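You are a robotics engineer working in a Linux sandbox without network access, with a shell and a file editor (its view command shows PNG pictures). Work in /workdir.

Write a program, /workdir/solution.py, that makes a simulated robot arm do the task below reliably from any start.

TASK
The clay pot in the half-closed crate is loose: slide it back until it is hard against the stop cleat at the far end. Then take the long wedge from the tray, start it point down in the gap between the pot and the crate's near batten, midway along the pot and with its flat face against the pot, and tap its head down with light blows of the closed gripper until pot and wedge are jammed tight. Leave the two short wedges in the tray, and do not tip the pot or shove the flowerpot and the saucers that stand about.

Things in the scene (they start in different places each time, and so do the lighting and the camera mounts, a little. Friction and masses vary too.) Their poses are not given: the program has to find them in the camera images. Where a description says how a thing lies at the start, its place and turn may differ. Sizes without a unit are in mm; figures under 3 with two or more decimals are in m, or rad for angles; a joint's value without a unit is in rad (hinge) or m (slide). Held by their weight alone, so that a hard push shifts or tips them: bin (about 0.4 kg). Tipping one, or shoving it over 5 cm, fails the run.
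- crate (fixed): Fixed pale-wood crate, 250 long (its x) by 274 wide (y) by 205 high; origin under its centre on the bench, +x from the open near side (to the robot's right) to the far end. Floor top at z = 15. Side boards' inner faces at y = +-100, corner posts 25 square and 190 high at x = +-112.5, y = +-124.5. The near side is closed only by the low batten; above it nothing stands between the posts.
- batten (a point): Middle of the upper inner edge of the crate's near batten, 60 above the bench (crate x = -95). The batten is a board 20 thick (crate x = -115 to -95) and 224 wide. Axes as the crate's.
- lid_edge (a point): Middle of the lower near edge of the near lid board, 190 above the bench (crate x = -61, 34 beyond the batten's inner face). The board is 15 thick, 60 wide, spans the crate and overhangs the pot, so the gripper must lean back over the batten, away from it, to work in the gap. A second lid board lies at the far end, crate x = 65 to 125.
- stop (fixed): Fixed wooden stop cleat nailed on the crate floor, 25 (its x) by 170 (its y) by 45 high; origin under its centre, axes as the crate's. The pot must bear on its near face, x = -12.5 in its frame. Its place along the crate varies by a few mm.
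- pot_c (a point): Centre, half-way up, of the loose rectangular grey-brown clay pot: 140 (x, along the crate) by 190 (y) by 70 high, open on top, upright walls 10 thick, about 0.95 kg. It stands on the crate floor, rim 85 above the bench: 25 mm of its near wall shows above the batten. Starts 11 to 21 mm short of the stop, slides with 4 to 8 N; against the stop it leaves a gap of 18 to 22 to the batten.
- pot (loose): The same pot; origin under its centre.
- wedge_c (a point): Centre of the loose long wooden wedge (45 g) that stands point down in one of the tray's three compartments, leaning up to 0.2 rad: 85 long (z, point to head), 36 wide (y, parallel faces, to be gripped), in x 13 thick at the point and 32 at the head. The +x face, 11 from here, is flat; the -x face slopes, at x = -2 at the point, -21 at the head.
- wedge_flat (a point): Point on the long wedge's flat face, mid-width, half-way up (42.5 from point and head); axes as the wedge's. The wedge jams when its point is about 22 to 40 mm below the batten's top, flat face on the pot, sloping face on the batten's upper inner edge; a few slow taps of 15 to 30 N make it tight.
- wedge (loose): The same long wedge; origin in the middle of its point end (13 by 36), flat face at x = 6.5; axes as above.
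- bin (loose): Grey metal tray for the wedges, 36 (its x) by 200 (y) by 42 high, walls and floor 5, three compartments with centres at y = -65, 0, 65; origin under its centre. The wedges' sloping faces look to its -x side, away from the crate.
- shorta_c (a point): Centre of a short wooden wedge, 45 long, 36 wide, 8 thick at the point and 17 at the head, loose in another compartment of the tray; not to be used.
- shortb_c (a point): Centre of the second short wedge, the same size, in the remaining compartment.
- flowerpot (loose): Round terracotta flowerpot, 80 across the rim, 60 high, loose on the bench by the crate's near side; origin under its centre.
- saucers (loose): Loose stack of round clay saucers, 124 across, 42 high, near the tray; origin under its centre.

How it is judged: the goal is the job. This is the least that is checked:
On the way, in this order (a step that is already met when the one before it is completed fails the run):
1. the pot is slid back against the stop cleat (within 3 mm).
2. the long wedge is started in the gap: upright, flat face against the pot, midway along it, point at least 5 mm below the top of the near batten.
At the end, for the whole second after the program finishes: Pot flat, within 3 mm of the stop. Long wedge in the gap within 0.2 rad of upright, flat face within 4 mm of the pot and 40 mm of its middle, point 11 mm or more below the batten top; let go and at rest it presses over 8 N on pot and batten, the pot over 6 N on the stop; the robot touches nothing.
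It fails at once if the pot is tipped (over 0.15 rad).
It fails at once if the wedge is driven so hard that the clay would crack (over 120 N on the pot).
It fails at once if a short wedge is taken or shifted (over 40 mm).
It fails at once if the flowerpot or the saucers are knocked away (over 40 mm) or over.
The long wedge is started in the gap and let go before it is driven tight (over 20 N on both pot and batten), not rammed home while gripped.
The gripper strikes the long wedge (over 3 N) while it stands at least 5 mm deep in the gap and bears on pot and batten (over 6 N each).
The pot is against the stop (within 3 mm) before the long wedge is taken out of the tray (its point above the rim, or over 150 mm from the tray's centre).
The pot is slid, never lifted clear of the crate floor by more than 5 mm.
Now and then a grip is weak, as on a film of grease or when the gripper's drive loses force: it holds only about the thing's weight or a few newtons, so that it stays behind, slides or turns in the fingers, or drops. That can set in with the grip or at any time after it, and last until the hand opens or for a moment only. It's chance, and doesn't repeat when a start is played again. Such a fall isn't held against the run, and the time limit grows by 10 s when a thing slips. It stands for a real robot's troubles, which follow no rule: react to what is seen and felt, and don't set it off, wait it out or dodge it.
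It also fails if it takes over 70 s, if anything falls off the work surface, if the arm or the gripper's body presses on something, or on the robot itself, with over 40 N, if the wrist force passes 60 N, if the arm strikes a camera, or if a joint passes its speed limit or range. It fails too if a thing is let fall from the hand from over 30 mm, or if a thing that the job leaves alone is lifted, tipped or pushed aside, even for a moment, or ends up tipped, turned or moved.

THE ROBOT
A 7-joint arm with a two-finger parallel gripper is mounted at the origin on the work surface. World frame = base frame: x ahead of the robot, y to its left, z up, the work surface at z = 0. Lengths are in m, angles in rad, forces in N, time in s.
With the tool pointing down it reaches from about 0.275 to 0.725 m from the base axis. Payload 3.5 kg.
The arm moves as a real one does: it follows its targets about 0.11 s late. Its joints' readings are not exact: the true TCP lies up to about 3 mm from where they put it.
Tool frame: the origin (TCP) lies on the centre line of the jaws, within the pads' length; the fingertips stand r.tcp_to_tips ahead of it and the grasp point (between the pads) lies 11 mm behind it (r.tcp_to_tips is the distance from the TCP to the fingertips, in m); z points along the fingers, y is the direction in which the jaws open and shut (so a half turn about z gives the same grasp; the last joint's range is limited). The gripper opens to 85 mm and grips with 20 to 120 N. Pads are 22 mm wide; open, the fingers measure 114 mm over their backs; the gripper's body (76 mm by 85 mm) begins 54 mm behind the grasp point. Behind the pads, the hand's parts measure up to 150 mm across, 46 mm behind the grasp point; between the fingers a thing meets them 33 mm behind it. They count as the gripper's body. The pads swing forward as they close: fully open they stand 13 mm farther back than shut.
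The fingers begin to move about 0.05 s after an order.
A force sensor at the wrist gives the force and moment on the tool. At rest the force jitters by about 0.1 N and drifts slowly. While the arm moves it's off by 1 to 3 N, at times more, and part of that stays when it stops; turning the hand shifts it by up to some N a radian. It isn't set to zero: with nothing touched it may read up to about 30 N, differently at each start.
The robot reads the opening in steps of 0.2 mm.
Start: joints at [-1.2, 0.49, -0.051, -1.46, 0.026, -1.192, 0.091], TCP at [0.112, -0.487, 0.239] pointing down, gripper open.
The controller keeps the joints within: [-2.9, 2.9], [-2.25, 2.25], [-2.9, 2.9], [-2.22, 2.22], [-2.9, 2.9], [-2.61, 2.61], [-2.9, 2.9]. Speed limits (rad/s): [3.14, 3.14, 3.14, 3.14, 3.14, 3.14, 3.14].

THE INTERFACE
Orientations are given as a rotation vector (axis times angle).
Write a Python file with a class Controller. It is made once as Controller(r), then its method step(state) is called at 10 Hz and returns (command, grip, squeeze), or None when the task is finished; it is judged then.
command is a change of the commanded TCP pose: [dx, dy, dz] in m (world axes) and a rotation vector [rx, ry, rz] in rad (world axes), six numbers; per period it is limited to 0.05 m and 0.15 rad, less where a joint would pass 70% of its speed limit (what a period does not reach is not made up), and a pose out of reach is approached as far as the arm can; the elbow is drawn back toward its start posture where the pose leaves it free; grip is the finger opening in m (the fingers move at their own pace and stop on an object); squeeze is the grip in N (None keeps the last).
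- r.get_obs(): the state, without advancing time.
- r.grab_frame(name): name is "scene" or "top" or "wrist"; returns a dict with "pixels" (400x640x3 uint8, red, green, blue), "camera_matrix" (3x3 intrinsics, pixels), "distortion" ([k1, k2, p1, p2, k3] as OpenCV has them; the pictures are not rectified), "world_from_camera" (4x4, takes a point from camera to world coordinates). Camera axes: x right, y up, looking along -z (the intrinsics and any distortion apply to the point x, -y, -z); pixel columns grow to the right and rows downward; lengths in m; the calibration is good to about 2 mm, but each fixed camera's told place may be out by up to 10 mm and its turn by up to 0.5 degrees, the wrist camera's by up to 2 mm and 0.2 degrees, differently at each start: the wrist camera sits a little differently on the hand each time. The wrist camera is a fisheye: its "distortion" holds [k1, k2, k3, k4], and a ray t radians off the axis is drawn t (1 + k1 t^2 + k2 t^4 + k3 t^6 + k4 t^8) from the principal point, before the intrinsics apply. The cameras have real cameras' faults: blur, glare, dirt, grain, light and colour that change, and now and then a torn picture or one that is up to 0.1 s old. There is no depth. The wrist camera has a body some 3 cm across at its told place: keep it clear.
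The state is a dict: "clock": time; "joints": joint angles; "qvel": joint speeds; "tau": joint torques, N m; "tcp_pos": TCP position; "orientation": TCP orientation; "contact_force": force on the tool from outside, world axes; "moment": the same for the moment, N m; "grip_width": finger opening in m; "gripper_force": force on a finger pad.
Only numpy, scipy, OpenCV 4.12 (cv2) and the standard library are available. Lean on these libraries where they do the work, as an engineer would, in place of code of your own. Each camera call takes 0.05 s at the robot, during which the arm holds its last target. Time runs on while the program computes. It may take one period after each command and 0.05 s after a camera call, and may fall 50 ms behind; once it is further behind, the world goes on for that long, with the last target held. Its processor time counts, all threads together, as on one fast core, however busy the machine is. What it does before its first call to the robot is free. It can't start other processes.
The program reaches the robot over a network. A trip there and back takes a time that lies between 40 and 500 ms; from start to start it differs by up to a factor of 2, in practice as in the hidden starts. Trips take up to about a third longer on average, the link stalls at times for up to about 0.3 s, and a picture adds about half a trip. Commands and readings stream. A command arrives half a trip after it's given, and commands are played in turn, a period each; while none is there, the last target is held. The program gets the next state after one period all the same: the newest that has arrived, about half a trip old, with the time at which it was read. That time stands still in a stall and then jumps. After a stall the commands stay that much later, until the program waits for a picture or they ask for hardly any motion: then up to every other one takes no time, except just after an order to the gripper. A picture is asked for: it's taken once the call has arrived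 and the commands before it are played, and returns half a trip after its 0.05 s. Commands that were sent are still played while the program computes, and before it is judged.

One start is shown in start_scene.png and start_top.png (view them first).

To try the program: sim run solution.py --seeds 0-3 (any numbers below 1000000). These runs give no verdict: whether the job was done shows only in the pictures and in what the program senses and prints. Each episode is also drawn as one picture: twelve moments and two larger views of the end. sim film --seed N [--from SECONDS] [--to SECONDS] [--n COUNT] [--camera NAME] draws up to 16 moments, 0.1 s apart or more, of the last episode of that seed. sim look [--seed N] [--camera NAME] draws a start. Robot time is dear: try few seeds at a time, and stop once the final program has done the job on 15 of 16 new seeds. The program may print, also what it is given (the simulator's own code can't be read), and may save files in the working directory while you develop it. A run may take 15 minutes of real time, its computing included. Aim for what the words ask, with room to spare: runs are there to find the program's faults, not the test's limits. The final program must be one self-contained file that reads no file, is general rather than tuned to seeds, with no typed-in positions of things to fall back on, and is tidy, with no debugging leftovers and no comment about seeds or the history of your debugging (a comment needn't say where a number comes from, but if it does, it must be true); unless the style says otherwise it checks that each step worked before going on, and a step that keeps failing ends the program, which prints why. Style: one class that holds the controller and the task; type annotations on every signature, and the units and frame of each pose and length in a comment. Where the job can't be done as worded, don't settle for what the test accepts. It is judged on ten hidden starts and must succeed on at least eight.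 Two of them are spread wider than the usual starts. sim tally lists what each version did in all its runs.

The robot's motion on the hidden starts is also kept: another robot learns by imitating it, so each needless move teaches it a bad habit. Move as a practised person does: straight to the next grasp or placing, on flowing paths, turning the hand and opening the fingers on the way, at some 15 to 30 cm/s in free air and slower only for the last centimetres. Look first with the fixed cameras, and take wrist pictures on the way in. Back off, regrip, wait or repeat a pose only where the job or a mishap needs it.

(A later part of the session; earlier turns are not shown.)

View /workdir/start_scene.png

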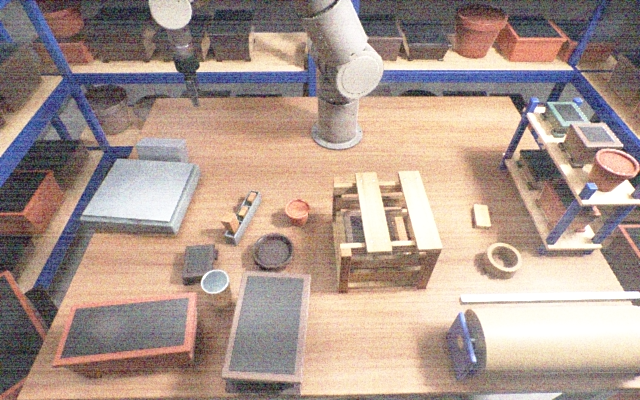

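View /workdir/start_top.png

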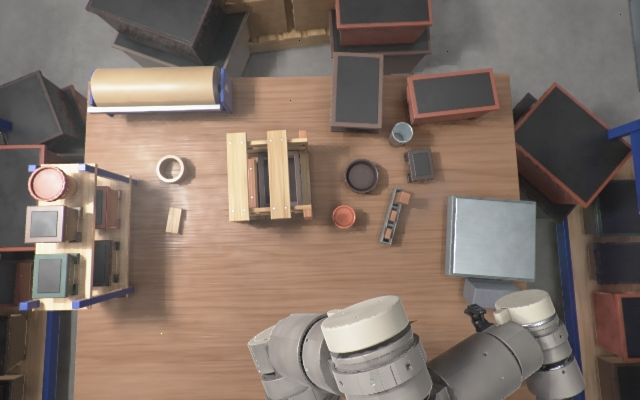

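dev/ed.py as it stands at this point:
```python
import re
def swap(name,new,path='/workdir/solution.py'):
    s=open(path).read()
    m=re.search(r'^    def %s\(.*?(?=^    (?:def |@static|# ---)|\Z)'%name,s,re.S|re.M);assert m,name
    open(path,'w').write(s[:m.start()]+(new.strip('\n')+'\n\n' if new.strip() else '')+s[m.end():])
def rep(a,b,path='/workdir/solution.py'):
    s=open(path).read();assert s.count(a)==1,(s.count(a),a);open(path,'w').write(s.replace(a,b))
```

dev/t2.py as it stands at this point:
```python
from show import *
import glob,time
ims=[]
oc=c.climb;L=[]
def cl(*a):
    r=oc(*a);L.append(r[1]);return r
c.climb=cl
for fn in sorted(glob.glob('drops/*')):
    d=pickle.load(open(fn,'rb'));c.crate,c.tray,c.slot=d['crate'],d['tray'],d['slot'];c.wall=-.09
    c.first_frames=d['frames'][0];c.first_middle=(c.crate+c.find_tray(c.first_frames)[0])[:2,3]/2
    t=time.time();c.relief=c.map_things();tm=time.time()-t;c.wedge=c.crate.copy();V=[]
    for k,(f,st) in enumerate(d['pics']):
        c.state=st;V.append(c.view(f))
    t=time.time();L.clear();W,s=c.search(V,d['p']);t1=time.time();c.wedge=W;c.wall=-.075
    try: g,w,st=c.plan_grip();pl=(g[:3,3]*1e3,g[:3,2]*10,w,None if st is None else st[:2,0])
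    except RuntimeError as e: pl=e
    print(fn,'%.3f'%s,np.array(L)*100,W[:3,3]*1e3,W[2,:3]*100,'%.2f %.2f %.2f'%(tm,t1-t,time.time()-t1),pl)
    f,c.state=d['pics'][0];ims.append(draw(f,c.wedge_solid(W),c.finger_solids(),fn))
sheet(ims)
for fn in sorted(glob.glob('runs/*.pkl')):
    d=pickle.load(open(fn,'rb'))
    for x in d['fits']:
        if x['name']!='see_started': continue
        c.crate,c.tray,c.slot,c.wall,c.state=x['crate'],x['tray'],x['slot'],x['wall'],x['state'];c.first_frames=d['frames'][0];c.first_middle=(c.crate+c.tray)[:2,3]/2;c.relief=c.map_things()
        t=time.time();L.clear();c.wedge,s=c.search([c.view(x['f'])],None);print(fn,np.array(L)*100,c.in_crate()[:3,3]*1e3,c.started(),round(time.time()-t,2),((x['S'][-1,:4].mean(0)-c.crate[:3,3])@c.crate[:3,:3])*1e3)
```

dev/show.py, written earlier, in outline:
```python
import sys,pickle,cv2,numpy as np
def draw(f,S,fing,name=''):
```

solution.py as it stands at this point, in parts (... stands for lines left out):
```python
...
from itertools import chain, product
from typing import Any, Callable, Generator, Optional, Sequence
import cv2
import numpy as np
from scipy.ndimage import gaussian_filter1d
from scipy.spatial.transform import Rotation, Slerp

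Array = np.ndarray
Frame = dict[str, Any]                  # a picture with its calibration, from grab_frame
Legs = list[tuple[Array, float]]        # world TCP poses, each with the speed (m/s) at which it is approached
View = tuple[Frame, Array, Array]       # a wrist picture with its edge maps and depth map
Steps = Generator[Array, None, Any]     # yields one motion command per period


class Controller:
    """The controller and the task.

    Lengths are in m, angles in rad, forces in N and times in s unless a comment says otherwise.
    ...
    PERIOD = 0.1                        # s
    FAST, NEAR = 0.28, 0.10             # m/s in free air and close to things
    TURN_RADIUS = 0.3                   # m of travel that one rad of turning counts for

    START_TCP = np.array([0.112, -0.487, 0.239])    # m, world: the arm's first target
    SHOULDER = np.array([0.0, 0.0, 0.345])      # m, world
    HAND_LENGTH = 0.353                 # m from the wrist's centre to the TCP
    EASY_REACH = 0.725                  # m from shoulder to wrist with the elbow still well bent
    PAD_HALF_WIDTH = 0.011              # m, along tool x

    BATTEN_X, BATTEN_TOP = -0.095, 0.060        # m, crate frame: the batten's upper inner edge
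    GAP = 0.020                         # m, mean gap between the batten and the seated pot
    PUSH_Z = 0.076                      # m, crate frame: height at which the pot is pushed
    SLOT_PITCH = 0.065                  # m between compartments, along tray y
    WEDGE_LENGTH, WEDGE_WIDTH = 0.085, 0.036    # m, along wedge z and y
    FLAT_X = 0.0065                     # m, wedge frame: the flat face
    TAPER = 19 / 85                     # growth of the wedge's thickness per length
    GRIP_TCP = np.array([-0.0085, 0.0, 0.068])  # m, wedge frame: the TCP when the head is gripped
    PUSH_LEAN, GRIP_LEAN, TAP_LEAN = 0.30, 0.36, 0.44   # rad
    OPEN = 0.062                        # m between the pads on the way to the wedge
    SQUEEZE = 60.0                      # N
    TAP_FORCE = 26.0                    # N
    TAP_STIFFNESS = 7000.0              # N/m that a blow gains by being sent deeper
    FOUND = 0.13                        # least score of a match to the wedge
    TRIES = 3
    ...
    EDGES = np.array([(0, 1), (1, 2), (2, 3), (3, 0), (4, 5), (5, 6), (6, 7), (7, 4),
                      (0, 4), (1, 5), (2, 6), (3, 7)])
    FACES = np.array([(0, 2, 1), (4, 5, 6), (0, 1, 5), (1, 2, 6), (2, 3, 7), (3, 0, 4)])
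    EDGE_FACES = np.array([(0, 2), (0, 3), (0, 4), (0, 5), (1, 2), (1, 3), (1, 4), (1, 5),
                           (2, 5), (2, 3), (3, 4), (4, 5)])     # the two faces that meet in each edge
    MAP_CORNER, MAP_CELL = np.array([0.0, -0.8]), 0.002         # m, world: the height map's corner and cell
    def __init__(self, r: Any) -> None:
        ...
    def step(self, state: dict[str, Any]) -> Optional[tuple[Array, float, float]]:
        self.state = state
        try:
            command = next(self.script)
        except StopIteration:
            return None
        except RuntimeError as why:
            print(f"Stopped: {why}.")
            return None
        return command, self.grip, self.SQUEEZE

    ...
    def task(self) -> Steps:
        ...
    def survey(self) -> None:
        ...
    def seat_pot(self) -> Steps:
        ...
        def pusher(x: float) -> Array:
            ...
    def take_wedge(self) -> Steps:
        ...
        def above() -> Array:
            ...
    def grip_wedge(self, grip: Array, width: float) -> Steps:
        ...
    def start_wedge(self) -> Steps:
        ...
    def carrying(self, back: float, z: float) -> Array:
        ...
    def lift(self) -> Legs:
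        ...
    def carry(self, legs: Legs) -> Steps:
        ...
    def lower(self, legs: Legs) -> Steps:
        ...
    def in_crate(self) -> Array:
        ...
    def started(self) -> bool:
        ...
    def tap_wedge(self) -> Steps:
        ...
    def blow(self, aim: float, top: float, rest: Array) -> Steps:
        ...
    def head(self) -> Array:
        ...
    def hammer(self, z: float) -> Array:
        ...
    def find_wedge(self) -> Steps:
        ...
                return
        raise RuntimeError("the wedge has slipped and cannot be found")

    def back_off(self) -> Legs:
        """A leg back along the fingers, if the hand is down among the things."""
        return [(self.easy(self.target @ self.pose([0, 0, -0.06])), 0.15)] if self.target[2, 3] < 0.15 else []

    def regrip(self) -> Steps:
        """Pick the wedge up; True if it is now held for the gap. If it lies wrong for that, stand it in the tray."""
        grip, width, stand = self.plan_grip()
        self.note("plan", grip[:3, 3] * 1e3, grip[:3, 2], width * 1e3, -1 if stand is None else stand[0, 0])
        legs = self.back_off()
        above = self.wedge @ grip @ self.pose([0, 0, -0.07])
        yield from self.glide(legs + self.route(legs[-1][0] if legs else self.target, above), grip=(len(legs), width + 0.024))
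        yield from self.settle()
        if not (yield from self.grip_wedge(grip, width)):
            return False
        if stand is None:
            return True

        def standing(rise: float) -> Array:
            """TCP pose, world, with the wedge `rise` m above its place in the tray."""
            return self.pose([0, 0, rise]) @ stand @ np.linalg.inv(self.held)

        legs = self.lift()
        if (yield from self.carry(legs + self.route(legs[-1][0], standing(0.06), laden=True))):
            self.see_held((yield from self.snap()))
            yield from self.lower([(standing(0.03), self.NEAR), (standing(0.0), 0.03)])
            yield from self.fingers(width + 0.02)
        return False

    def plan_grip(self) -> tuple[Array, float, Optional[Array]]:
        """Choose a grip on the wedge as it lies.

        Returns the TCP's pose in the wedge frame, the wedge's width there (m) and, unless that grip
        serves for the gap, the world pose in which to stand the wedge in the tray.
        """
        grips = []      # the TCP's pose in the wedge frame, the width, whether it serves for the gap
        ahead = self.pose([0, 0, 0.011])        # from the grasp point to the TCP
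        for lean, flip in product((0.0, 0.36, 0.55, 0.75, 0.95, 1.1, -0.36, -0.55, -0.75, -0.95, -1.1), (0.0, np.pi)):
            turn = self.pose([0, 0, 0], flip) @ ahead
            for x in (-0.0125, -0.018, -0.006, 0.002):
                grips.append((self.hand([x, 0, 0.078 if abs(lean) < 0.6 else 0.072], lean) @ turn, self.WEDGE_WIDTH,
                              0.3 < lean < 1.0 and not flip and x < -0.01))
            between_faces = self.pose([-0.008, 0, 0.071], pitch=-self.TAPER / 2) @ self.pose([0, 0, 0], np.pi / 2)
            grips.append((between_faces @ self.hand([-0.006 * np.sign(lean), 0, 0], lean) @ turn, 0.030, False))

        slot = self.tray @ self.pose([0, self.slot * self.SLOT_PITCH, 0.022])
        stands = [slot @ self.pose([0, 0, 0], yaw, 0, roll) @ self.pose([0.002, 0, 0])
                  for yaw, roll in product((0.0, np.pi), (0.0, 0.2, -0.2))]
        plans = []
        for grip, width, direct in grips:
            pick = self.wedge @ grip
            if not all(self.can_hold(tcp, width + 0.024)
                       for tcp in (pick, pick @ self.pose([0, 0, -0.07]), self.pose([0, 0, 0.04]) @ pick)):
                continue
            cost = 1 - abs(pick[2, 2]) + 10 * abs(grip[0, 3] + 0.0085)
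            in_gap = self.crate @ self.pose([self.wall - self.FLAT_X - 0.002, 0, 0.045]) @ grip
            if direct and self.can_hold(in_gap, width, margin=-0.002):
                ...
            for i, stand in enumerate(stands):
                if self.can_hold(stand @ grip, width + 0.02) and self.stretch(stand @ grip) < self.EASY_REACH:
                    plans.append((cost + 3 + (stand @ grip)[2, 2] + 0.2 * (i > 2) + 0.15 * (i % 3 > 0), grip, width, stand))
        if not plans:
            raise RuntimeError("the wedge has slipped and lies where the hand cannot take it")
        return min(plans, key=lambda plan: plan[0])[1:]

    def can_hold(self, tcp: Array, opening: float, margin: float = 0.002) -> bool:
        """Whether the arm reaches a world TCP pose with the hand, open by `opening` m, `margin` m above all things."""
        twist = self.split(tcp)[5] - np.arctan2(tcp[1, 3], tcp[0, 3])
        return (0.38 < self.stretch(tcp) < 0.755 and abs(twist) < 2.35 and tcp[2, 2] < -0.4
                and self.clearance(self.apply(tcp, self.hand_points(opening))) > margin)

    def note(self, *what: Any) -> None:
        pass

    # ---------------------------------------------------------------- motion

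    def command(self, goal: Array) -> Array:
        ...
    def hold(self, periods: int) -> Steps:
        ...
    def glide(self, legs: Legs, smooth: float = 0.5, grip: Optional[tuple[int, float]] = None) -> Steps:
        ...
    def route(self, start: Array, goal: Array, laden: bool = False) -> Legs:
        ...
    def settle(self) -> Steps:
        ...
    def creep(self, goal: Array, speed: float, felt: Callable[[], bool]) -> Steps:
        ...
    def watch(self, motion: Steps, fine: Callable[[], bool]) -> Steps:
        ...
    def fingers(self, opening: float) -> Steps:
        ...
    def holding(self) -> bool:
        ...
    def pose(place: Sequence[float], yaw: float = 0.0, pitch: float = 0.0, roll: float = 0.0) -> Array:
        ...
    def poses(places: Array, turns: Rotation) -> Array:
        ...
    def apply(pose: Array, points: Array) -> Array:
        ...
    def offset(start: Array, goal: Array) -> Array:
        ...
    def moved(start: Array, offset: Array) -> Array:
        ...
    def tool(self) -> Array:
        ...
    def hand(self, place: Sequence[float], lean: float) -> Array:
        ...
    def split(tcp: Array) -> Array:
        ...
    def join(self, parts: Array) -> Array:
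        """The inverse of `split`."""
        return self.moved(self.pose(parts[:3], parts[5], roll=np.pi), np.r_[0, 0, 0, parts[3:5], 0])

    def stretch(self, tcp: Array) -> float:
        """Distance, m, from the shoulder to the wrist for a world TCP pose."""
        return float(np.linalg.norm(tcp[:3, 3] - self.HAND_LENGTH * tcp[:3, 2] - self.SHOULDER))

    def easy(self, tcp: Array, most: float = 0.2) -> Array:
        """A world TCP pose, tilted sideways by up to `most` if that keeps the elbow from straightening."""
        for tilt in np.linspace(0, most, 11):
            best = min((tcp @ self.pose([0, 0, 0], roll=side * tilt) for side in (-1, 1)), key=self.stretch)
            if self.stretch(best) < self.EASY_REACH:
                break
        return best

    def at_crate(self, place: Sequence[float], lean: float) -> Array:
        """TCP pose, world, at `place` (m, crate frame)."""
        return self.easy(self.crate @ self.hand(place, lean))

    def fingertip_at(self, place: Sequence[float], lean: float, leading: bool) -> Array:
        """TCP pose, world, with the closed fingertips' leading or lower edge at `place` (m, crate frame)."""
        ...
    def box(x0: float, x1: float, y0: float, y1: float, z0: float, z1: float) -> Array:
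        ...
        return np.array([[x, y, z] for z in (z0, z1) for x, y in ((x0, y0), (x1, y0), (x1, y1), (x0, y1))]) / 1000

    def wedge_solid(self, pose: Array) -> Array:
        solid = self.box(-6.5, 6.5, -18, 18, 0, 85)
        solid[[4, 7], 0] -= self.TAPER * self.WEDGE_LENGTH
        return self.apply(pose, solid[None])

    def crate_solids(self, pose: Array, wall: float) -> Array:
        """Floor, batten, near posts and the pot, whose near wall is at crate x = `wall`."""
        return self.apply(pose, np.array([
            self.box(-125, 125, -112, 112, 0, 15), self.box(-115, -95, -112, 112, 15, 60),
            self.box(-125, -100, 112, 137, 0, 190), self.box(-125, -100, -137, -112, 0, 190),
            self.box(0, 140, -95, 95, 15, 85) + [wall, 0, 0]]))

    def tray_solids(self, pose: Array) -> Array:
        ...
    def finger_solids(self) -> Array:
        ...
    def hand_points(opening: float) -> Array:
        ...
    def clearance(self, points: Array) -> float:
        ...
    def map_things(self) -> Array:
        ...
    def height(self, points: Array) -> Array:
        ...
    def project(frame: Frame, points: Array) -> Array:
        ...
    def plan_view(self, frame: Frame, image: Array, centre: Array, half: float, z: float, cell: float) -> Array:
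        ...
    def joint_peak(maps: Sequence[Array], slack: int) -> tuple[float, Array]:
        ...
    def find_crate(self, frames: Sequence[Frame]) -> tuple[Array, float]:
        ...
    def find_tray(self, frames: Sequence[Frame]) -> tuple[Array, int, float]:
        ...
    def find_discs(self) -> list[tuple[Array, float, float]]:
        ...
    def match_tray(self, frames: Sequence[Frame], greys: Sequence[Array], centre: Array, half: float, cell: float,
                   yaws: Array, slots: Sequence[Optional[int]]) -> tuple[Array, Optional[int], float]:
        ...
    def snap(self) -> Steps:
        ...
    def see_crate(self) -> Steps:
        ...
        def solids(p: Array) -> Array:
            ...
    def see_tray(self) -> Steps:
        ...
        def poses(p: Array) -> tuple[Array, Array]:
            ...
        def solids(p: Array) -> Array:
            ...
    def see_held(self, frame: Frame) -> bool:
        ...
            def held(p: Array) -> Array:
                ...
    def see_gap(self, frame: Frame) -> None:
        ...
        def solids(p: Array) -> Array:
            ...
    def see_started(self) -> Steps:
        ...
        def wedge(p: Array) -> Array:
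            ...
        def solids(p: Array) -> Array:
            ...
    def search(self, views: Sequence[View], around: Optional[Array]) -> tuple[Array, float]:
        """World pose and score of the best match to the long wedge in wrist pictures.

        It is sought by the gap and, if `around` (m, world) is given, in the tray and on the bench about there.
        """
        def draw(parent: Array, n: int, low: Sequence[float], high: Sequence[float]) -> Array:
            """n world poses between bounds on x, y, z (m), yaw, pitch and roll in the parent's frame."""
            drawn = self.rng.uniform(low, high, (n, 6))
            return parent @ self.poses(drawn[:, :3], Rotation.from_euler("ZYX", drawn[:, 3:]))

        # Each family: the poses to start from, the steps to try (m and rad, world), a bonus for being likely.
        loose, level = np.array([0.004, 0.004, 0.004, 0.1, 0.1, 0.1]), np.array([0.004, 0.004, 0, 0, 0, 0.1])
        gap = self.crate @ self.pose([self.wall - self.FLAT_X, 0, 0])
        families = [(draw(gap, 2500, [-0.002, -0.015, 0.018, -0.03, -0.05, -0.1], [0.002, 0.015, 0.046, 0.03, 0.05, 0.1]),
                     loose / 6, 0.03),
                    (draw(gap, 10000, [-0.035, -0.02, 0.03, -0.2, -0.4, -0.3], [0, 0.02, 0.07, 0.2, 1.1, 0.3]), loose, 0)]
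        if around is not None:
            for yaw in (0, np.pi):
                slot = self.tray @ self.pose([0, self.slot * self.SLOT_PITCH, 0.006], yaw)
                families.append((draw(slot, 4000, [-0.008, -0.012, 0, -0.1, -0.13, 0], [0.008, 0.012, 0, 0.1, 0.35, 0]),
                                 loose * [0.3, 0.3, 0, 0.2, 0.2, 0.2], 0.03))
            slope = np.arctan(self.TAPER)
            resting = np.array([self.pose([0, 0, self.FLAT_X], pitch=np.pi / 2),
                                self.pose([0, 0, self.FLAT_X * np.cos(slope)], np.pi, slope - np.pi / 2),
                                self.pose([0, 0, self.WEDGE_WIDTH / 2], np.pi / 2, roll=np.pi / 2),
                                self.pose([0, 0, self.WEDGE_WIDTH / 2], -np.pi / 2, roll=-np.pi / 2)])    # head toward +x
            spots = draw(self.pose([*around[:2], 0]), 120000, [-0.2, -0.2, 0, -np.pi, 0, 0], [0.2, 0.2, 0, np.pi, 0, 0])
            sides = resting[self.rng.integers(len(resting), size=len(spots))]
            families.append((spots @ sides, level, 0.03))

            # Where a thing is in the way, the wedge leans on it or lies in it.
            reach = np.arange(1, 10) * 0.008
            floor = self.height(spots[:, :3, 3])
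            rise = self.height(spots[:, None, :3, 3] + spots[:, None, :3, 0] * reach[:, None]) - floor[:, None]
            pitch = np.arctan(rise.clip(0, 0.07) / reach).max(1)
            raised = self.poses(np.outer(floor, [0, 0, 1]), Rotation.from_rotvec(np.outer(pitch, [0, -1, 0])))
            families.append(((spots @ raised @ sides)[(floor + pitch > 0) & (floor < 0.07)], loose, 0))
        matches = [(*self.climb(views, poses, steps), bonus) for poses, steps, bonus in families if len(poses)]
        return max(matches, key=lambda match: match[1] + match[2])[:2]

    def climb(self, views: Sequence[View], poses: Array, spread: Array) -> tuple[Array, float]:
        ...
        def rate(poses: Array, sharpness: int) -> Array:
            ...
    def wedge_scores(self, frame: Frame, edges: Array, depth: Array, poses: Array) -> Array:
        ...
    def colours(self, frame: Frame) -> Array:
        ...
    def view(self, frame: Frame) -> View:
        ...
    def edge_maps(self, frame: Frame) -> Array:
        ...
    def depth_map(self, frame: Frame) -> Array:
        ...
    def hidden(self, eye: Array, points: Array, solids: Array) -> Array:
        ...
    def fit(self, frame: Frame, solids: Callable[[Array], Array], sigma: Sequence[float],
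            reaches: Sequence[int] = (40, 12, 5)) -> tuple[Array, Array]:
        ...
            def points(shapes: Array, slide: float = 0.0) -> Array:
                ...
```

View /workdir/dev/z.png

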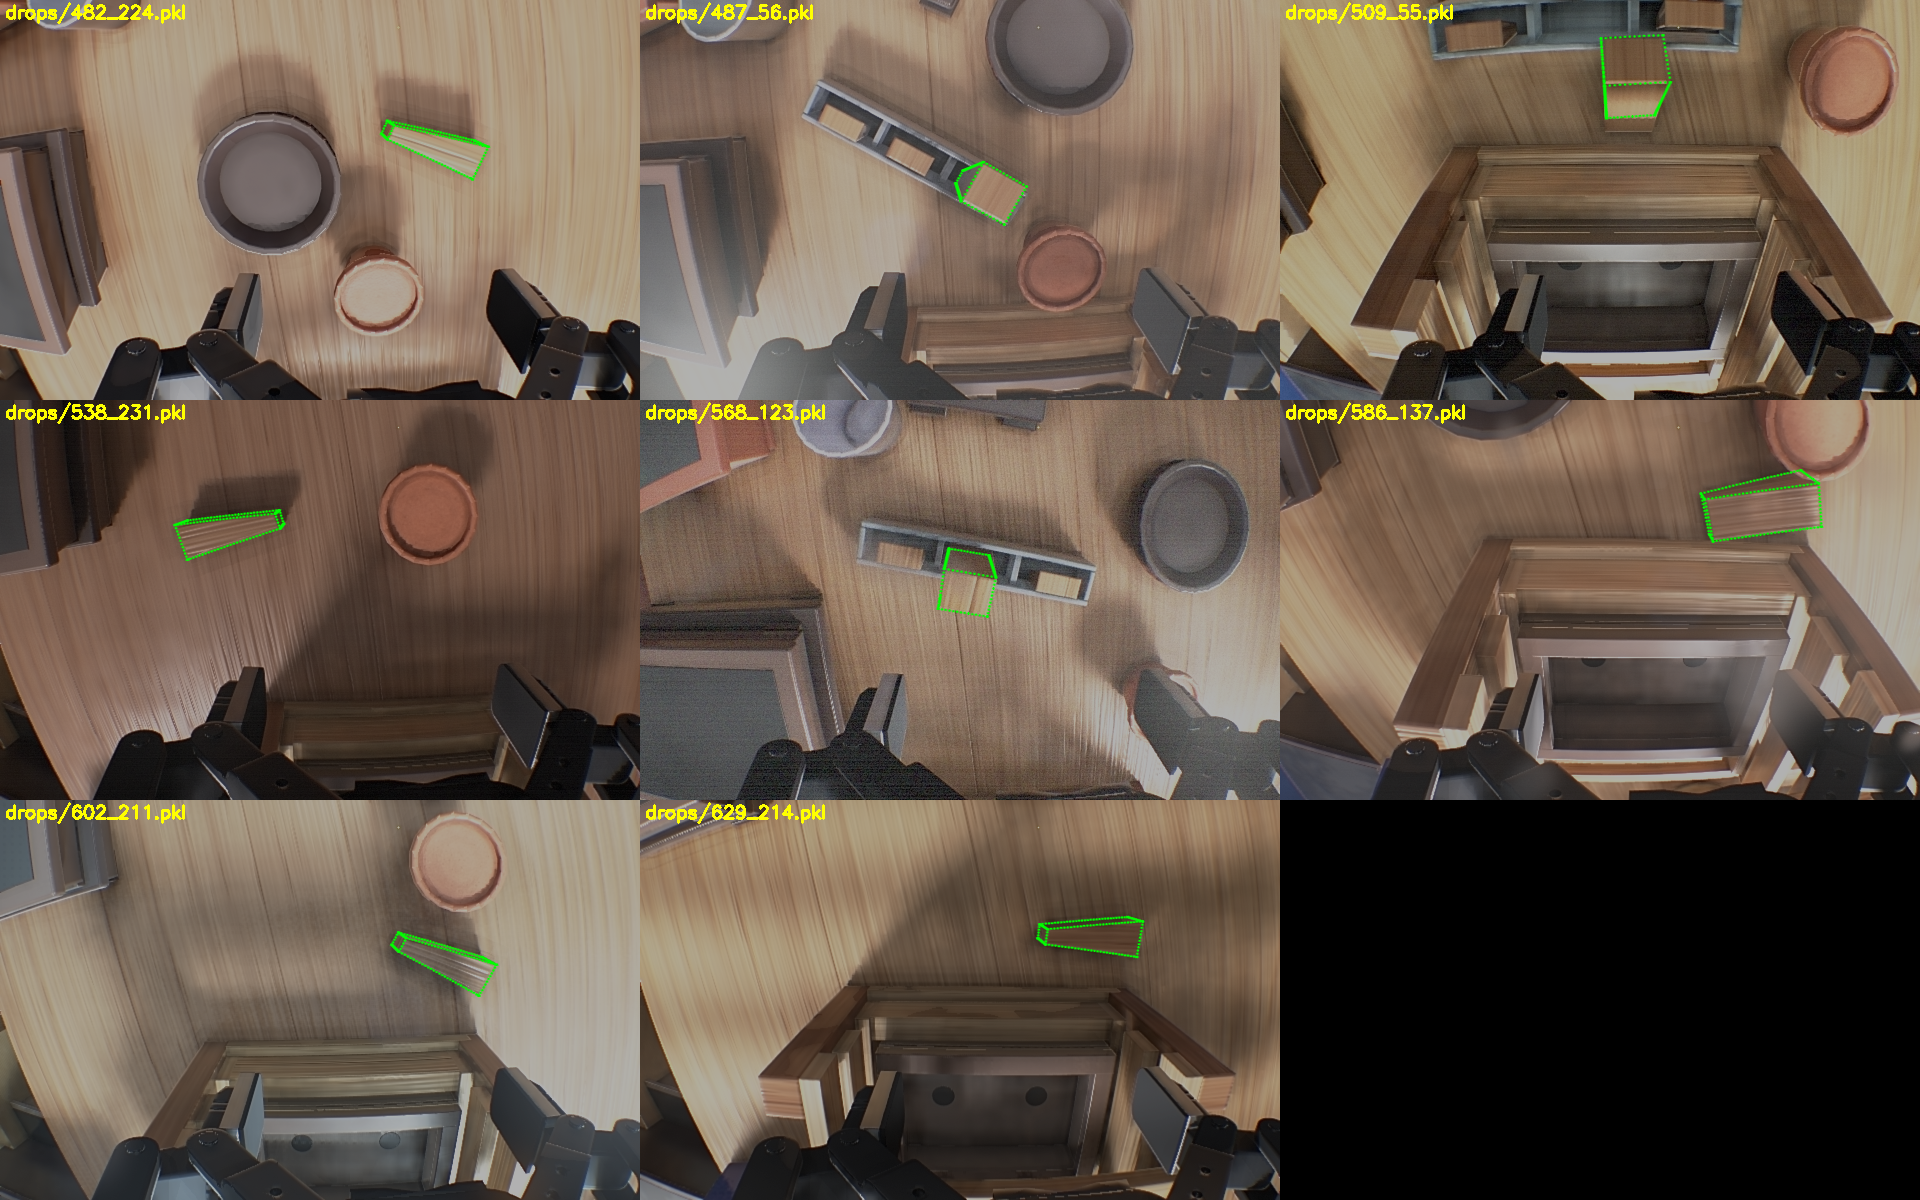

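```bash
cd /workdir/dev; cat > p4.py <<'E'
from ed import *
swap('regrip','''
    def regrip(self) -> Steps:
        """Pick the wedge up; True if it is now held for the gap, else it has been put down in a better way."""
        plan = self.plan_grip(self.wedge) or self.plan_turn()
        if plan is None:
            raise RuntimeError("the wedge has slipped and lies where the hand cannot take it")
        grip, width, place = plan
        self.note("plan", grip[:3, 3] * 1e3, grip[:3, 2], width * 1e3, -1 if place is None else place[:3, 3] * 1e3)
        legs = self.back_off()
        above = self.wedge @ grip @ self.pose([0, 0, -0.07])
        yield from self.glide(legs + self.route(legs[-1][0] if legs else self.target, above), grip=(len(legs), width + self.PLAY))
        yield from self.hold(2)
        yield from self.settle()
        if not (yield from self.grip_wedge(grip, width)):
            return False
        if place is None:
            return True

        def placing(rise: float) -> Array:
            """TCP pose, world, with the wedge `rise` m above its new place."""
            return self.pose([0, 0, rise]) @ place @ np.linalg.inv(self.held)

        legs = self.lift()
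        if (yield from self.carry(legs + self.route(legs[-1][0], placing(0.06), laden=True))):
            self.see_held((yield from self.snap()))
            yield from self.lower([(placing(0.03), self.NEAR), (placing(0.0), 0.04)])
            yield from self.fingers(width + self.PLAY)
        return False

    def grips(self, wedge: Array) -> list[tuple[Array, float, bool]]:
        """The grips that can be taken on the wedge at a world pose, the most upright first.

        Each is the TCP's pose in the wedge frame, the width gripped (m), and whether it suits the gap.
        """
        grips = []
        between_faces = self.pose([-0.008, 0, 0.071], pitch=-self.TAPER / 2) @ self.pose([0, 0, 0], np.pi / 2)
        for lean, side, flip in product((0.1, 0.36, 0.55, 0.75, 0.95, 1.25, 1.57), (1, -1), (0.0, np.pi)):
            to_tcp = self.pose([0, 0, 0.011], flip)         # from the grasp point
            for x in (-0.0125, -0.018, -0.006, 0.002):      # m, wedge x of the grasp point
                grips.append((self.hand([x, 0, 0.078 if lean < 0.6 else 0.072], side * lean) @ to_tcp, self.WEDGE_WIDTH,
                              0.3 < side * lean < 1.0 and not flip and x < -0.01))
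            grips.append((between_faces @ self.hand([-0.006 * side, 0, 0], side * lean) @ to_tcp, 0.030, False))
        grips.sort(key=lambda grip: (wedge @ grip[0])[2, 2] + 10 * abs(grip[0][0, 3] + 0.0085))
        back, up = self.pose([0, 0, -0.07]), self.pose([0, 0, 0.04])
        return [(grip, width, suits) for grip, width, suits in grips
                if all(self.can_hold(tcp, width + self.PLAY) for tcp in (wedge @ grip, wedge @ grip @ back, up @ wedge @ grip))]
''')
swap('plan_grip','''
    def plan_grip(self, wedge: Array) -> Optional[Plan]:
        """How to take the wedge from a world pose to the gap, or else to stand it in its compartment."""
        grips = self.grips(wedge)
        in_gap = self.crate @ self.pose([self.wall - self.FLAT_X - 0.002, 0, 0.045])
        plans = [(grip, width, None) for grip, width, suits in grips if suits and self.can_hold(in_gap @ grip, width, -0.002)]
        if plans:
            return min(plans, key=lambda plan: (wedge @ plan[0])[2, 2] + 2 * plan[0][2, 2])
        slot = self.tray @ self.pose([0, self.slot * self.SLOT_PITCH, 0.022])
        for roll, yaw in product((0.0, 0.2, -0.2), (0.0, np.pi)):
            place = slot @ self.pose([0, 0, 0], yaw, 0, roll) @ self.pose([0.002, 0, 0])
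            plans = [(grip, width, place) for grip, width, _ in grips
                     if self.can_hold(place @ grip, width + self.PLAY) and self.stretch(place @ grip) < self.EASY_REACH]
            if plans and (wedge[2, 2] < 0.9 or np.linalg.norm((wedge - slot)[:2, 3]) > 0.03):
                return min(plans, key=lambda plan: (wedge @ plan[0])[2, 2] + (place @ plan[0])[2, 2])
        return None

    def plan_turn(self) -> Optional[Plan]:
        """How to lay the wedge on a free spot between tray and crate, turned so that `plan_grip` can take it."""
        grips = self.grips(self.wedge)
        ends = [np.arctan2(place[1], place[0]) for place in (self.tray[:, 3], self.crate @ [-0.125, 0, 0, 1])]
        for radius, share, yaw in product((0.45, 0.38, 0.52), (0.5, 0.2, 0.8), (-1.6, 1.6, -1.1, 1.1, -2.1, 2.1)):
            spot = self.pose([0, 0, 0], np.interp(share, [0, 1], ends)) @ self.pose([radius, 0, 0.003], yaw)
            for place in spot @ self.pose([-self.WEDGE_LENGTH / 2, 0, 0]) @ self.resting():
                room = self.apply(place, self.box(-35, 15, -28, 28, -10, 95))
                if self.height(np.linspace(room[:4], room[4:], 5)).any():
                    continue
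                for grip, width, _ in grips:
                    if self.can_hold(place @ grip, width + self.PLAY):
                        if self.plan_grip(place):
                            return grip, width, place
                        break
        return None
''')
swap('can_hold','''
    def can_hold(self, tcp: Array, opening: float, margin: float = 0.002) -> bool:
        """Whether the arm reaches a world TCP pose with the hand, open by `opening` m, `margin` m above all things."""
        return (tcp[2, 2] < -0.45 and 0.38 < self.stretch(tcp) < 0.755
                and self.clearance(self.apply(tcp, self.hand_points(opening))) > margin
                and abs(self.split(tcp)[5] - np.arctan2(tcp[1, 3], tcp[0, 3])) < 2.3)
''')
rep('Steps = Generator','''# The TCP's pose in the wedge frame, the width gripped (m), and the wedge's new world pose (None: the gap).
Plan = tuple[Array, float, Optional[Array]]
Steps = Generator''')
rep("    SQUEEZE =","    PLAY = 0.024                        # m of opening beyond the wedge's width when regripping\n    SQUEEZE =")
s=open('/workdir/solution.py').read()
a=s.index("            slope = np.arctan(self.TAPER)");b=s.index("            spots = draw(")
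open('/workdir/solution.py','w').write(s[:a]+s[b:])
rep("resting[self.rng.integers(len(resting), size=len(spots))]","self.resting()[self.rng.integers(4, size=len(spots))]")
rep('''    def crate_solids(''','''    def resting(self) -> Array:
        """The wedge's four poses lying on the plane z = 0, its point at the origin and its head toward +x."""
        slope = np.arctan(self.TAPER)
        return np.array([self.pose([0, 0, self.FLAT_X], pitch=np.pi / 2),
                         self.pose([0, 0, self.FLAT_X * np.cos(slope)], np.pi, slope - np.pi / 2),
                         self.pose([0, 0, self.WEDGE_WIDTH / 2], np.pi / 2, roll=np.pi / 2),
                         self.pose([0, 0, self.WEDGE_WIDTH / 2], -np.pi / 2, roll=-np.pi / 2)])

    def crate_solids(''')
rep('''[-0.002, -0.015, 0.018, -0.03, -0.05, -0.1], [0.002, 0.015, 0.046, 0.03, 0.05, 0.1]),
                     loose / 6, 0.03),''','''[-0.002, -0.012, 0.018, 0, 0, -0.06], [0.002, 0.012, 0.046, 0, 0, 0.06]),
                     loose * [0.1, 0.1, 0.3, 0, 0, 0], 0.03),''')
rep("draw(gap, 2500,","draw(gap, 4000,")
E
python3 p4.py; sed -i 's/try: g,w,st=c.plan_grip();pl=.*/try: g,w,st=c.plan_grip(c.wedge) or c.plan_turn();pl=(g[:3,3]*1e3,g[:3,2]*10,w,None if st is None else st[:3,3]*1e3)/;s/except RuntimeError/except TypeError/' t2.py; OMP_NUM_THREADS=1 python3 t2.py
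cat > t3.py <<'E'
from show import *
import glob,time,k2
from scipy.spatial.transform import Rotation as Rot
LIM=np.array([2.9,2.25,2.9,2.22,2.9,2.61,2.9])
class Arm:
    def __init__(s): s.q=k2.q0.copy();s.err=0;s.m=9;s.v=0
    def go(s,T,n=4):
        q1=s.q.copy()
        for i in range(n):
            p,R,J=k2.fk(s.q);e=np.r_[T[:3,3]-p,Rot.from_matrix(T[:3,:3]@R.T).as_rotvec()];e*=min(1,.2/(np.linalg.norm(e)+1e-9))
            s.q=np.clip(s.q+J.T@np.linalg.solve(J@J.T+1e-4*np.eye(6),e)+(np.eye(7)-np.linalg.pinv(J)@J)@(k2.q0-s.q)*.02,-LIM,LIM)
        s.err=max(s.err,np.linalg.norm(e[:3]));s.m=min(s.m,(LIM-abs(s.q)).min());s.v=max(s.v,abs(s.q-q1).max()*10)
    def legs(s,L):
        for _ in c.glide(L): s.go(c.target)
rng=np.random.default_rng(1);res=[]
for fn in sorted(glob.glob('drops/*')):
    d=pickle.load(open(fn,'rb'));c.crate,c.tray,c.slot=d['crate'],d['tray'],d['slot'];c.wall=-.075
    c.first_frames=d['frames'][0];c.first_middle=(c.crate+c.tray)[:2,3]/2;c.relief=c.map_things();c.state=dict(grip_width=.035)
    n=0
    while n<5:
        u=rng.random();p=c.tray[:3,3]*u+(c.crate@[-.14,0,0,1])[:3]*(1-u)+rng.normal(size=3)*.04;p[2]=0;k=rng.choice([0,1,2,3,2,3])
        W=c.pose(p,rng.uniform(-3.14,3.14))@c.resting()[k];S=c.wedge_solid(W)[0]
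        if c.height(np.linspace(S[:4],S[4:],8)).any(): continue
        n+=1;c.wedge=W;arm=Arm();c.target=c.easy(c.pose(p,np.pi/2)@c.hand([0,0,.225],0));arm.go(c.target,60);arm.err=arm.v=0;seq='';t=time.time()
        for it in range(4):
            pl=c.plan_grip(c.wedge) or c.plan_turn()
            if pl is None: seq+='X';break
            g,w,place=pl;c.held=np.linalg.inv(g)
            arm.legs(c.route(c.target,c.wedge@g@c.pose([0,0,-.07]))+[(c.wedge@g,.1)]);L=c.lift()
            if place is None:
                arm.legs(L+c.route(L[-1][0],c.easy(c.carrying(.065,.095)),True)+[(c.carrying(.008,.092),.2),(c.carrying(0,.04),.1)]);seq+='G';break
            arm.legs(L+c.route(L[-1][0],c.pose([0,0,.06])@place@g,True)+[(place@g,.1)])
            if place[2,2]>.9: seq+='T' if place[:2,0]@c.tray[:2,0]>0 else 'R';c.wedge=c.tray@c.pose([0,c.slot*.065,.006],0 if seq[-1]=='T' else np.pi)@c.pose([.004,0,0],0,-.1)
            else: seq+='B';c.wedge=c.pose([0,0,-.003])@place
            L=c.back_off();arm.legs(L+c.route(L[-1][0] if L else c.target,c.easy(c.pose(c.wedge[:3,3]*[1,1,0],np.pi/2)@c.hand([0,0,.225],0))))
        print(fn[6:],k,seq,'err %.1f margin %.2f v %.1f t %.1f'%(arm.err*1e3,arm.m,arm.v,time.time()-t),len(c.grips(W)))
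E
OMP_NUM_THREADS=1 python3 t3.py
```

```text
drops/482_224.pkl 0.219 [ 0.   0.   8.4  8.6 21.9 16.7] [ 460.1 -227.9   18. ] [   0. -100.    0.] 0.03 1.53 0.02 (array([-8.,  5., 71.]), array([ 0., 10., -0.]), 0.03, array([ 421.9, -165.6,   21. ]))
drops/487_56.pkl 0.241 [ 3.9  9.9 24.1 24.  17.  24.4] [ 529.3 -201.9    7.5] [12.3  0.5 99.2] 0.02 1.67 0.03 (array([-8.6,  0. , 67.7]), array([ 3.5,  0. , -9.4]), 0.036, None)
drops/509_55.pkl 0.217 [ 0.5 12.5 12.4 11.  15.9 21.7] [470.1 -76.9   7.8] [68.7  2.9 72.6] 0.02 1.69 0.02 (array([-9.9,  0. , 67.7]), array([-3.5,  0. , -9.4]), 0.036, array([ 479.1, -163.4,   21.9]))
drops/538_231.pkl 0.189 [ 5.2 10.7  8.6  9.2 18.9 13. ] [595.9 -91.9  18. ] [  0. 100.   0.] 0.02 1.56 0.02 (array([-8., -5., 71.]), array([  0., -10.,  -0.]), 0.03, array([422.9, -90. ,  21. ]))
drops/568_123.pkl 0.201 [ 0.   6.  20.1 17.7 15.9 18.9] [ 611.1 -287.5    8.4] [-25.2   0.7  96.8] 0.02 1.46 0.03 (array([-8.6,  0. , 67.7]), array([ 3.5,  0. , -9.4]), 0.036, None)
drops/586_137.pkl 0.191 [ 3.3 11.6  0.   0.  19.1 18.3] [494.1  14.    6.5] [-100.    0.    0.] 0.02 1.60 0.02 cannot unpack non-iterable NoneType object
drops/602_211.pkl 0.184 [ 6.8 16.   0.   0.  18.4 18.1] [522.1   0.1  18. ] [   0. -100.    0.] 0.02 1.46 0.02 (array([-8.,  5., 71.]), array([ 0., 10., -0.]), 0.03, array([383.6,   0.3,  21. ]))
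drops/629_214.pkl 0.199 [ 2.7 11.4  0.   0.  19.9 15.6] [535.  49.  18.] [   0. -100.    0.] 0.02 1.47 0.02 cannot unpack non-iterable NoneType object
runs/500_57.pkl [19.1 19.9] [-80.6   2.   33.8] True 0.12 [-84.6   0.6  36.2]
runs/500_57.pkl [18.5 17.9] [-82.3   1.5  33.5] True 0.12 [-83.6   0.9  33.3]
runs/518_101.pkl [19.  18.2] [-81.4   0.1  29.6] True 0.13 [-81.4  -1.1  29.4]
runs/518_101.pkl [16.4 17.3] [-81.5   2.   27.6] True 0.13 [-80.2  -0.1  26. ]
runs/563_122.pkl [19.4 18.6] [-77.6   1.3  24. ] True 0.14 [-80.7   0.2  26.3]
runs/563_122.pkl [18.4 18.6] [-82.2   3.5  25.2] True 0.14 [-81.    0.3  26.3]
runs/672_78.pkl [18.7 17.2] [-83.2   0.1  28.5] True 0.16 [-81.3   0.6  26.1]
runs/672_78.pkl [19.3 18.8] [-80.2  -0.4  23.7] True 0.15 [-81.5  -0.1  25.6]
482_224.pkl 0 G err 0.0 margin 0.23 v 1.4 t 0.1 9
482_224.pkl 2 BTBT err 0.0 margin 0.09 v 1.5 t 0.5 1
482_224.pkl 2 TBTB err 0.0 margin 0.13 v 1.6 t 0.6 9
482_224.pkl 3 X err 0.0 margin 1.20 v 0.0 t 0.0 0
482_224.pkl 0 BG err 0.0 margin 0.10 v 1.4 t 0.2 2
487_56.pkl 3 X err 0.0 margin 0.83 v 0.0 t 0.0 0
487_56.pkl 0 X err 0.0 margin 0.66 v 0.0 t 0.0 0
487_56.pkl 2 X err 0.0 margin 0.92 v 0.0 t 0.0 0
487_56.pkl 2 X err 0.0 margin 0.91 v 0.0 t 0.0 0
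487_56.pkl 1 BTG err 34.5 margin 0.00 v 1.4 t 0.3 1
509_55.pkl 2 X err 0.0 margin 0.43 v 0.0 t 0.0 0
509_55.pkl 3 X err 0.0 margin 0.58 v 0.0 t 0.0 0
509_55.pkl 3 X err 0.0 margin 0.64 v 0.0 t 0.0 0
509_55.pkl 2 X err 0.0 margin 0.81 v 0.0 t 0.0 0
509_55.pkl 2 X err 0.0 margin 0.66 v 0.0 t 0.0 6
538_231.pkl 2 TG err 111.2 margin 0.00 v 3.9 t 0.2 2
538_231.pkl 3 BRG err 44.6 margin 0.00 v 1.8 t 0.4 2
538_231.pkl 2 TG err 112.6 margin 0.00 v 4.2 t 0.2 4
538_231.pkl 3 BRG err 44.6 margin 0.00 v 1.8 t 0.4 2
538_231.pkl 1 BTG err 0.0 margin 0.44 v 1.3 t 0.3 2
568_123.pkl 0 BG err 31.4 margin 0.00 v 1.5 t 0.3 1
568_123.pkl 0 BG err 0.0 margin 0.24 v 1.4 t 0.2 2
568_123.pkl 2 BTG err 25.9 margin 0.00 v 1.6 t 0.3 2
568_123.pkl 1 TG err 0.0 margin 0.68 v 1.3 t 0.2 7
568_123.pkl 2 TG err 54.4 margin 0.00 v 1.6 t 0.2 5
586_137.pkl 2 X err 0.0 margin 0.73 v 0.0 t 0.0 0
586_137.pkl 3 X err 0.0 margin 1.06 v 0.0 t 0.0 0
586_137.pkl 2 X err 0.0 margin 0.79 v 0.0 t 0.0 0
586_137.pkl 3 BRG err 32.9 margin 0.00 v 1.4 t 0.4 2
586_137.pkl 2 BTG err 73.1 margin 0.00 v 1.6 t 0.3 1
602_211.pkl 0 BG err 47.8 margin 0.00 v 1.5 t 0.2 1
602_211.pkl 2 X err 0.0 margin 0.76 v 0.0 t 0.0 0
602_211.pkl 0 BG err 0.0 margin 0.20 v 1.4 t 0.2 1
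602_211.pkl 2 TG err 0.0 margin 0.31 v 1.5 t 0.2 9
602_211.pkl 3 BRG err 0.0 margin 0.24 v 1.7 t 0.3 2
629_214.pkl 0 BG err 0.0 margin 0.03 v 1.2 t 0.2 1
629_214.pkl 3 X err 0.0 margin 0.49 v 0.0 t 0.0 0
629_214.pkl 3 BTG err 0.0 margin 0.05 v 1.2 t 0.4 2
629_214.pkl 3 BTG err 0.0 margin 0.05 v 1.2 t 0.3 1
629_214.pkl 0 BG err 0.0 margin 0.03 v 1.2 t 0.2 1
```

```bash
cd /workdir/dev; sed -i "s/        s.err=max(s.err/        if np.linalg.norm(e[:3])>.004 and s.err<.004 and n==4: print('   ',s.q.round(2)*10,T[:3,3]*100,T[:3,2]*10,'%.3f %.2f'%(c.stretch(T),c.split(T)[5]-np.arctan2(T[1,3],T[0,3])))\n&/" t3.py; OMP_NUM_THREADS=1 python3 t3.py | grep -A1 '^   '
```

```text
    [ -3.3   4.5   2.8 -22.2  -5.6  -6.   -5.9] [ 36.26  -15.397   7.806] [-0.684 -1.798 -9.813] 0.405 1.40
487_56.pkl 1 BTG err 34.5 margin 0.00 v 1.4 t 0.3 1
--
    [ -9.7   4.6   7.6 -22.2   0.6   1.6  -4. ] [ 58.704 -18.72   13.504] [ 6.854  0.495 -7.265] 0.404 0.27
538_231.pkl 2 TG err 111.2 margin 0.00 v 3.9 t 0.2 2
    [ -3.7   4.    4.8 -22.2  -3.4  -5.7  -7.9] [39.556 -5.355  7.829] [  0.      0.006 -10.   ] 0.408 1.29
538_231.pkl 3 BRG err 44.6 margin 0.00 v 1.8 t 0.4 2
    [ -4.7   5.    2.9 -22.2 -21.1  -2.    5.9] [57.124 -9.652 11.419] [ 4.523 -1.479 -8.795] 0.422 1.40
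538_231.pkl 2 TG err 112.6 margin 0.00 v 4.2 t 0.2 4
    [ -8.3   5.2   5.4 -22.2   0.1   3.   -5.5] [ 56.562 -22.053  11.045] [ 6.834 -0.454 -7.287] 0.384 0.46
538_231.pkl 3 BRG err 44.6 margin 0.00 v 1.8 t 0.4 2
--
    [ -6.1   3.7   4.2 -22.2  -2.7  -5.7 -11. ] [ 35.256 -15.827   8.692] [  0.003   0.007 -10.   ] 0.398 1.53
568_123.pkl 0 BG err 31.4 margin 0.00 v 1.5 t 0.3 1
--
    [ -7.2   3.8   5.5 -22.2   0.4  -4.9 -10.3] [39.317 -9.814  8.03 ] [ 1.306  1.89  -9.733] 0.392 1.03
568_123.pkl 2 BTG err 25.9 margin 0.00 v 1.6 t 0.3 2
--
    [ -7.3   8.    3.3 -22.2  -1.1   8.8  -1.3] [ 60.204 -29.257  10.085] [ 8.419 -2.134 -4.956] 0.381 0.08
568_123.pkl 2 TG err 54.4 margin 0.00 v 1.6 t 0.2 5
--
    [ -6.9   3.7   5.8 -22.2  -3.5  -6.1 -15.5] [ 37.712 -14.682   8.973] [ -0.002   0.007 -10.   ] 0.416 2.07
586_137.pkl 3 BRG err 32.9 margin 0.00 v 1.4 t 0.4 2
    [ -8.3   5.7   5.2 -22.2   1.9   3.4  -3.5] [ 55.359 -24.895   9.361] [ 6.748 -1.203 -7.281] 0.377 0.09
586_137.pkl 2 BTG err 73.1 margin 0.00 v 1.6 t 0.3 1
    [ -4.2   4.    5.2 -22.2  -3.5  -5.9  -8.6] [40.186 -5.9    8.223] [  0.002   0.007 -10.   ] 0.416 1.36
602_211.pkl 0 BG err 47.8 margin 0.00 v 1.5 t 0.3 1
```

```bash
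cd /workdir/dev; cat > p5.py <<'E'
from ed import *
rep("    EASY_REACH = 0.725                  # m from shoulder to wrist with the elbow still well bent","    EASY_REACH = (0.43, 0.725)          # m from shoulder to wrist with the elbow neither folded nor straight")
swap('stretch','''
    def strain(self, tcp: Array) -> float:
        """How far, m, the wrist lies outside the arm's easy reach for a world TCP pose; negative inside."""
        reach = float(np.linalg.norm(tcp[:3, 3] - self.HAND_LENGTH * tcp[:3, 2] - self.SHOULDER))
        return max(self.EASY_REACH[0] - reach, (reach - self.EASY_REACH[1]) / 2)
''')
swap('easy','''
    def easy(self, tcp: Array, most: float = 0.2) -> Array:
        """A world TCP pose, tilted sideways by up to `most` if that brings it within easy reach."""
        for tilt in np.linspace(0, most, 11):
            best = min((tcp @ self.pose([0, 0, 0], roll=side * tilt) for side in (-1, 1)), key=self.strain)
            if self.strain(best) <= 0:
                break
        return best
''')
rep("0.38 < self.stretch(tcp) < 0.755","self.strain(tcp) < 0.012")
rep("self.stretch(place @ grip) < self.EASY_REACH","self.strain(place @ grip) < 0")
rep("(0.0, 0.2, -0.2), (0.0, np.pi)","(0.0, 0.25, -0.25), (0.0, np.pi)")
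rep("(0.45, 0.38, 0.52), (0.5, 0.2, 0.8)","(0.46, 0.52, 0.58), (0.5, 0.25, 0.75, 0.0, 1.0)")
rep("PLAY = 0.024","PLAY = 0.018")
rep("(0.1, 0.36, 0.55, 0.75, 0.95, 1.25, 1.57)","(0.1, 0.36, 0.5, 0.65, 0.8, 0.95, 1.25, 1.57)")
rep('''        grips.sort(''','''        for side, flip, z in product((1, -1), (0.0, np.pi), (0.055, 0.035)):   # lower down, only to move it
            to_tcp, slope = self.pose([0, 0, 0.011], flip), (0.071 - z) * self.TAPER / 2
            grips.append((self.hand([-0.004 - 0.01 * side, 0, z], side * 1.57) @ to_tcp, self.WEDGE_WIDTH, False))
            grips.append((between_faces @ self.hand([-0.006 * side, 0, z - 0.071], side * 1.57) @ to_tcp, 0.030 - 2 * slope, False))
        grips.sort(''')
E
python3 p5.py; sed -i 's/c.stretch(T)/c.strain(T)/' t3.py; OMP_NUM_THREADS=1 python3 t3.py
```

```text
482_224.pkl 0 G err 0.0 margin 0.22 v 1.5 t 0.1 15
482_224.pkl 2 BTBT err 0.0 margin 0.06 v 1.5 t 0.5 3
482_224.pkl 2 TBTB err 0.0 margin 0.10 v 1.6 t 0.6 15
482_224.pkl 3 BRG err 0.0 margin 0.12 v 1.0 t 0.3 1
482_224.pkl 0 BG err 0.0 margin 0.12 v 1.4 t 0.2 1
487_56.pkl 3 X err 0.0 margin 0.83 v 0.0 t 0.0 0
487_56.pkl 0 X err 0.0 margin 0.66 v 0.0 t 0.1 4
487_56.pkl 2 X err 0.0 margin 0.92 v 0.0 t 0.1 2
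487_56.pkl 2 X err 0.0 margin 0.91 v 0.0 t 0.0 0
487_56.pkl 1 X err 0.0 margin 1.07 v 0.0 t 0.0 2
509_55.pkl 2 X err 0.0 margin 0.43 v 0.0 t 0.0 0
509_55.pkl 3 X err 0.0 margin 0.58 v 0.0 t 0.0 0
509_55.pkl 3 X err 0.0 margin 0.64 v 0.0 t 0.0 1
509_55.pkl 2 X err 0.0 margin 0.81 v 0.0 t 0.0 2
509_55.pkl 2 RX err 0.0 margin 0.45 v 1.1 t 0.2 10
538_231.pkl 2 BTG err 0.0 margin 0.07 v 1.3 t 0.4 4
538_231.pkl 3 BTG err 0.0 margin 0.52 v 1.1 t 0.5 6
538_231.pkl 2 BTG err 0.0 margin 0.07 v 1.3 t 0.4 8
538_231.pkl 3 BTG err 0.0 margin 0.62 v 1.1 t 0.4 4
538_231.pkl 1 BTG err 0.0 margin 0.22 v 1.5 t 0.4 3
568_123.pkl 0 BG err 0.0 margin 0.27 v 1.1 t 0.3 3
568_123.pkl 0 BG err 0.0 margin 0.67 v 1.0 t 0.2 4
    [-11.9   6.    8.1 -22.2  -1.1   2.5  -2.4] [ 57.981 -28.764  11.347] [ 7.386 -0.111 -6.741] 0.003 0.18
568_123.pkl 2 BTG err 32.1 margin 0.00 v 1.3 t 0.4 4
568_123.pkl 1 TG err 0.0 margin 0.71 v 1.3 t 0.2 9
    [-11.9   6.    8.1 -22.2  -1.1   2.5  -2.4] [ 57.981 -28.764  11.347] [ 7.386 -0.111 -6.741] 0.003 0.18
568_123.pkl 2 BTG err 32.0 margin 0.00 v 1.3 t 0.4 9
586_137.pkl 2 BTG err 0.0 margin 0.18 v 1.3 t 0.3 2
586_137.pkl 3 X err 0.0 margin 1.06 v 0.0 t 0.0 0
586_137.pkl 2 BTG err 0.0 margin 0.12 v 1.3 t 0.3 1
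586_137.pkl 3 BTG err 0.0 margin 0.10 v 1.6 t 0.3 3
586_137.pkl 2 BTG err 0.0 margin 0.18 v 1.3 t 0.3 3
602_211.pkl 0 BG err 0.0 margin 0.43 v 1.1 t 0.3 3
602_211.pkl 2 BTG err 0.0 margin 0.43 v 1.2 t 0.4 2
602_211.pkl 0 BG err 0.0 margin 0.74 v 1.1 t 0.2 3
602_211.pkl 2 TG err 0.0 margin 0.44 v 1.2 t 0.2 15
602_211.pkl 3 BRG err 0.0 margin 0.43 v 1.4 t 0.3 4
629_214.pkl 0 BG err 0.0 margin 0.03 v 1.1 t 0.3 2
629_214.pkl 3 BTG err 0.0 margin 0.07 v 1.1 t 0.4 2
629_214.pkl 3 BTG err 0.0 margin 0.08 v 1.1 t 0.4 6
629_214.pkl 3 BTG err 0.0 margin 0.08 v 1.1 t 0.4 5
629_214.pkl 0 BG err 0.0 margin 0.03 v 1.1 t 0.3 2
```

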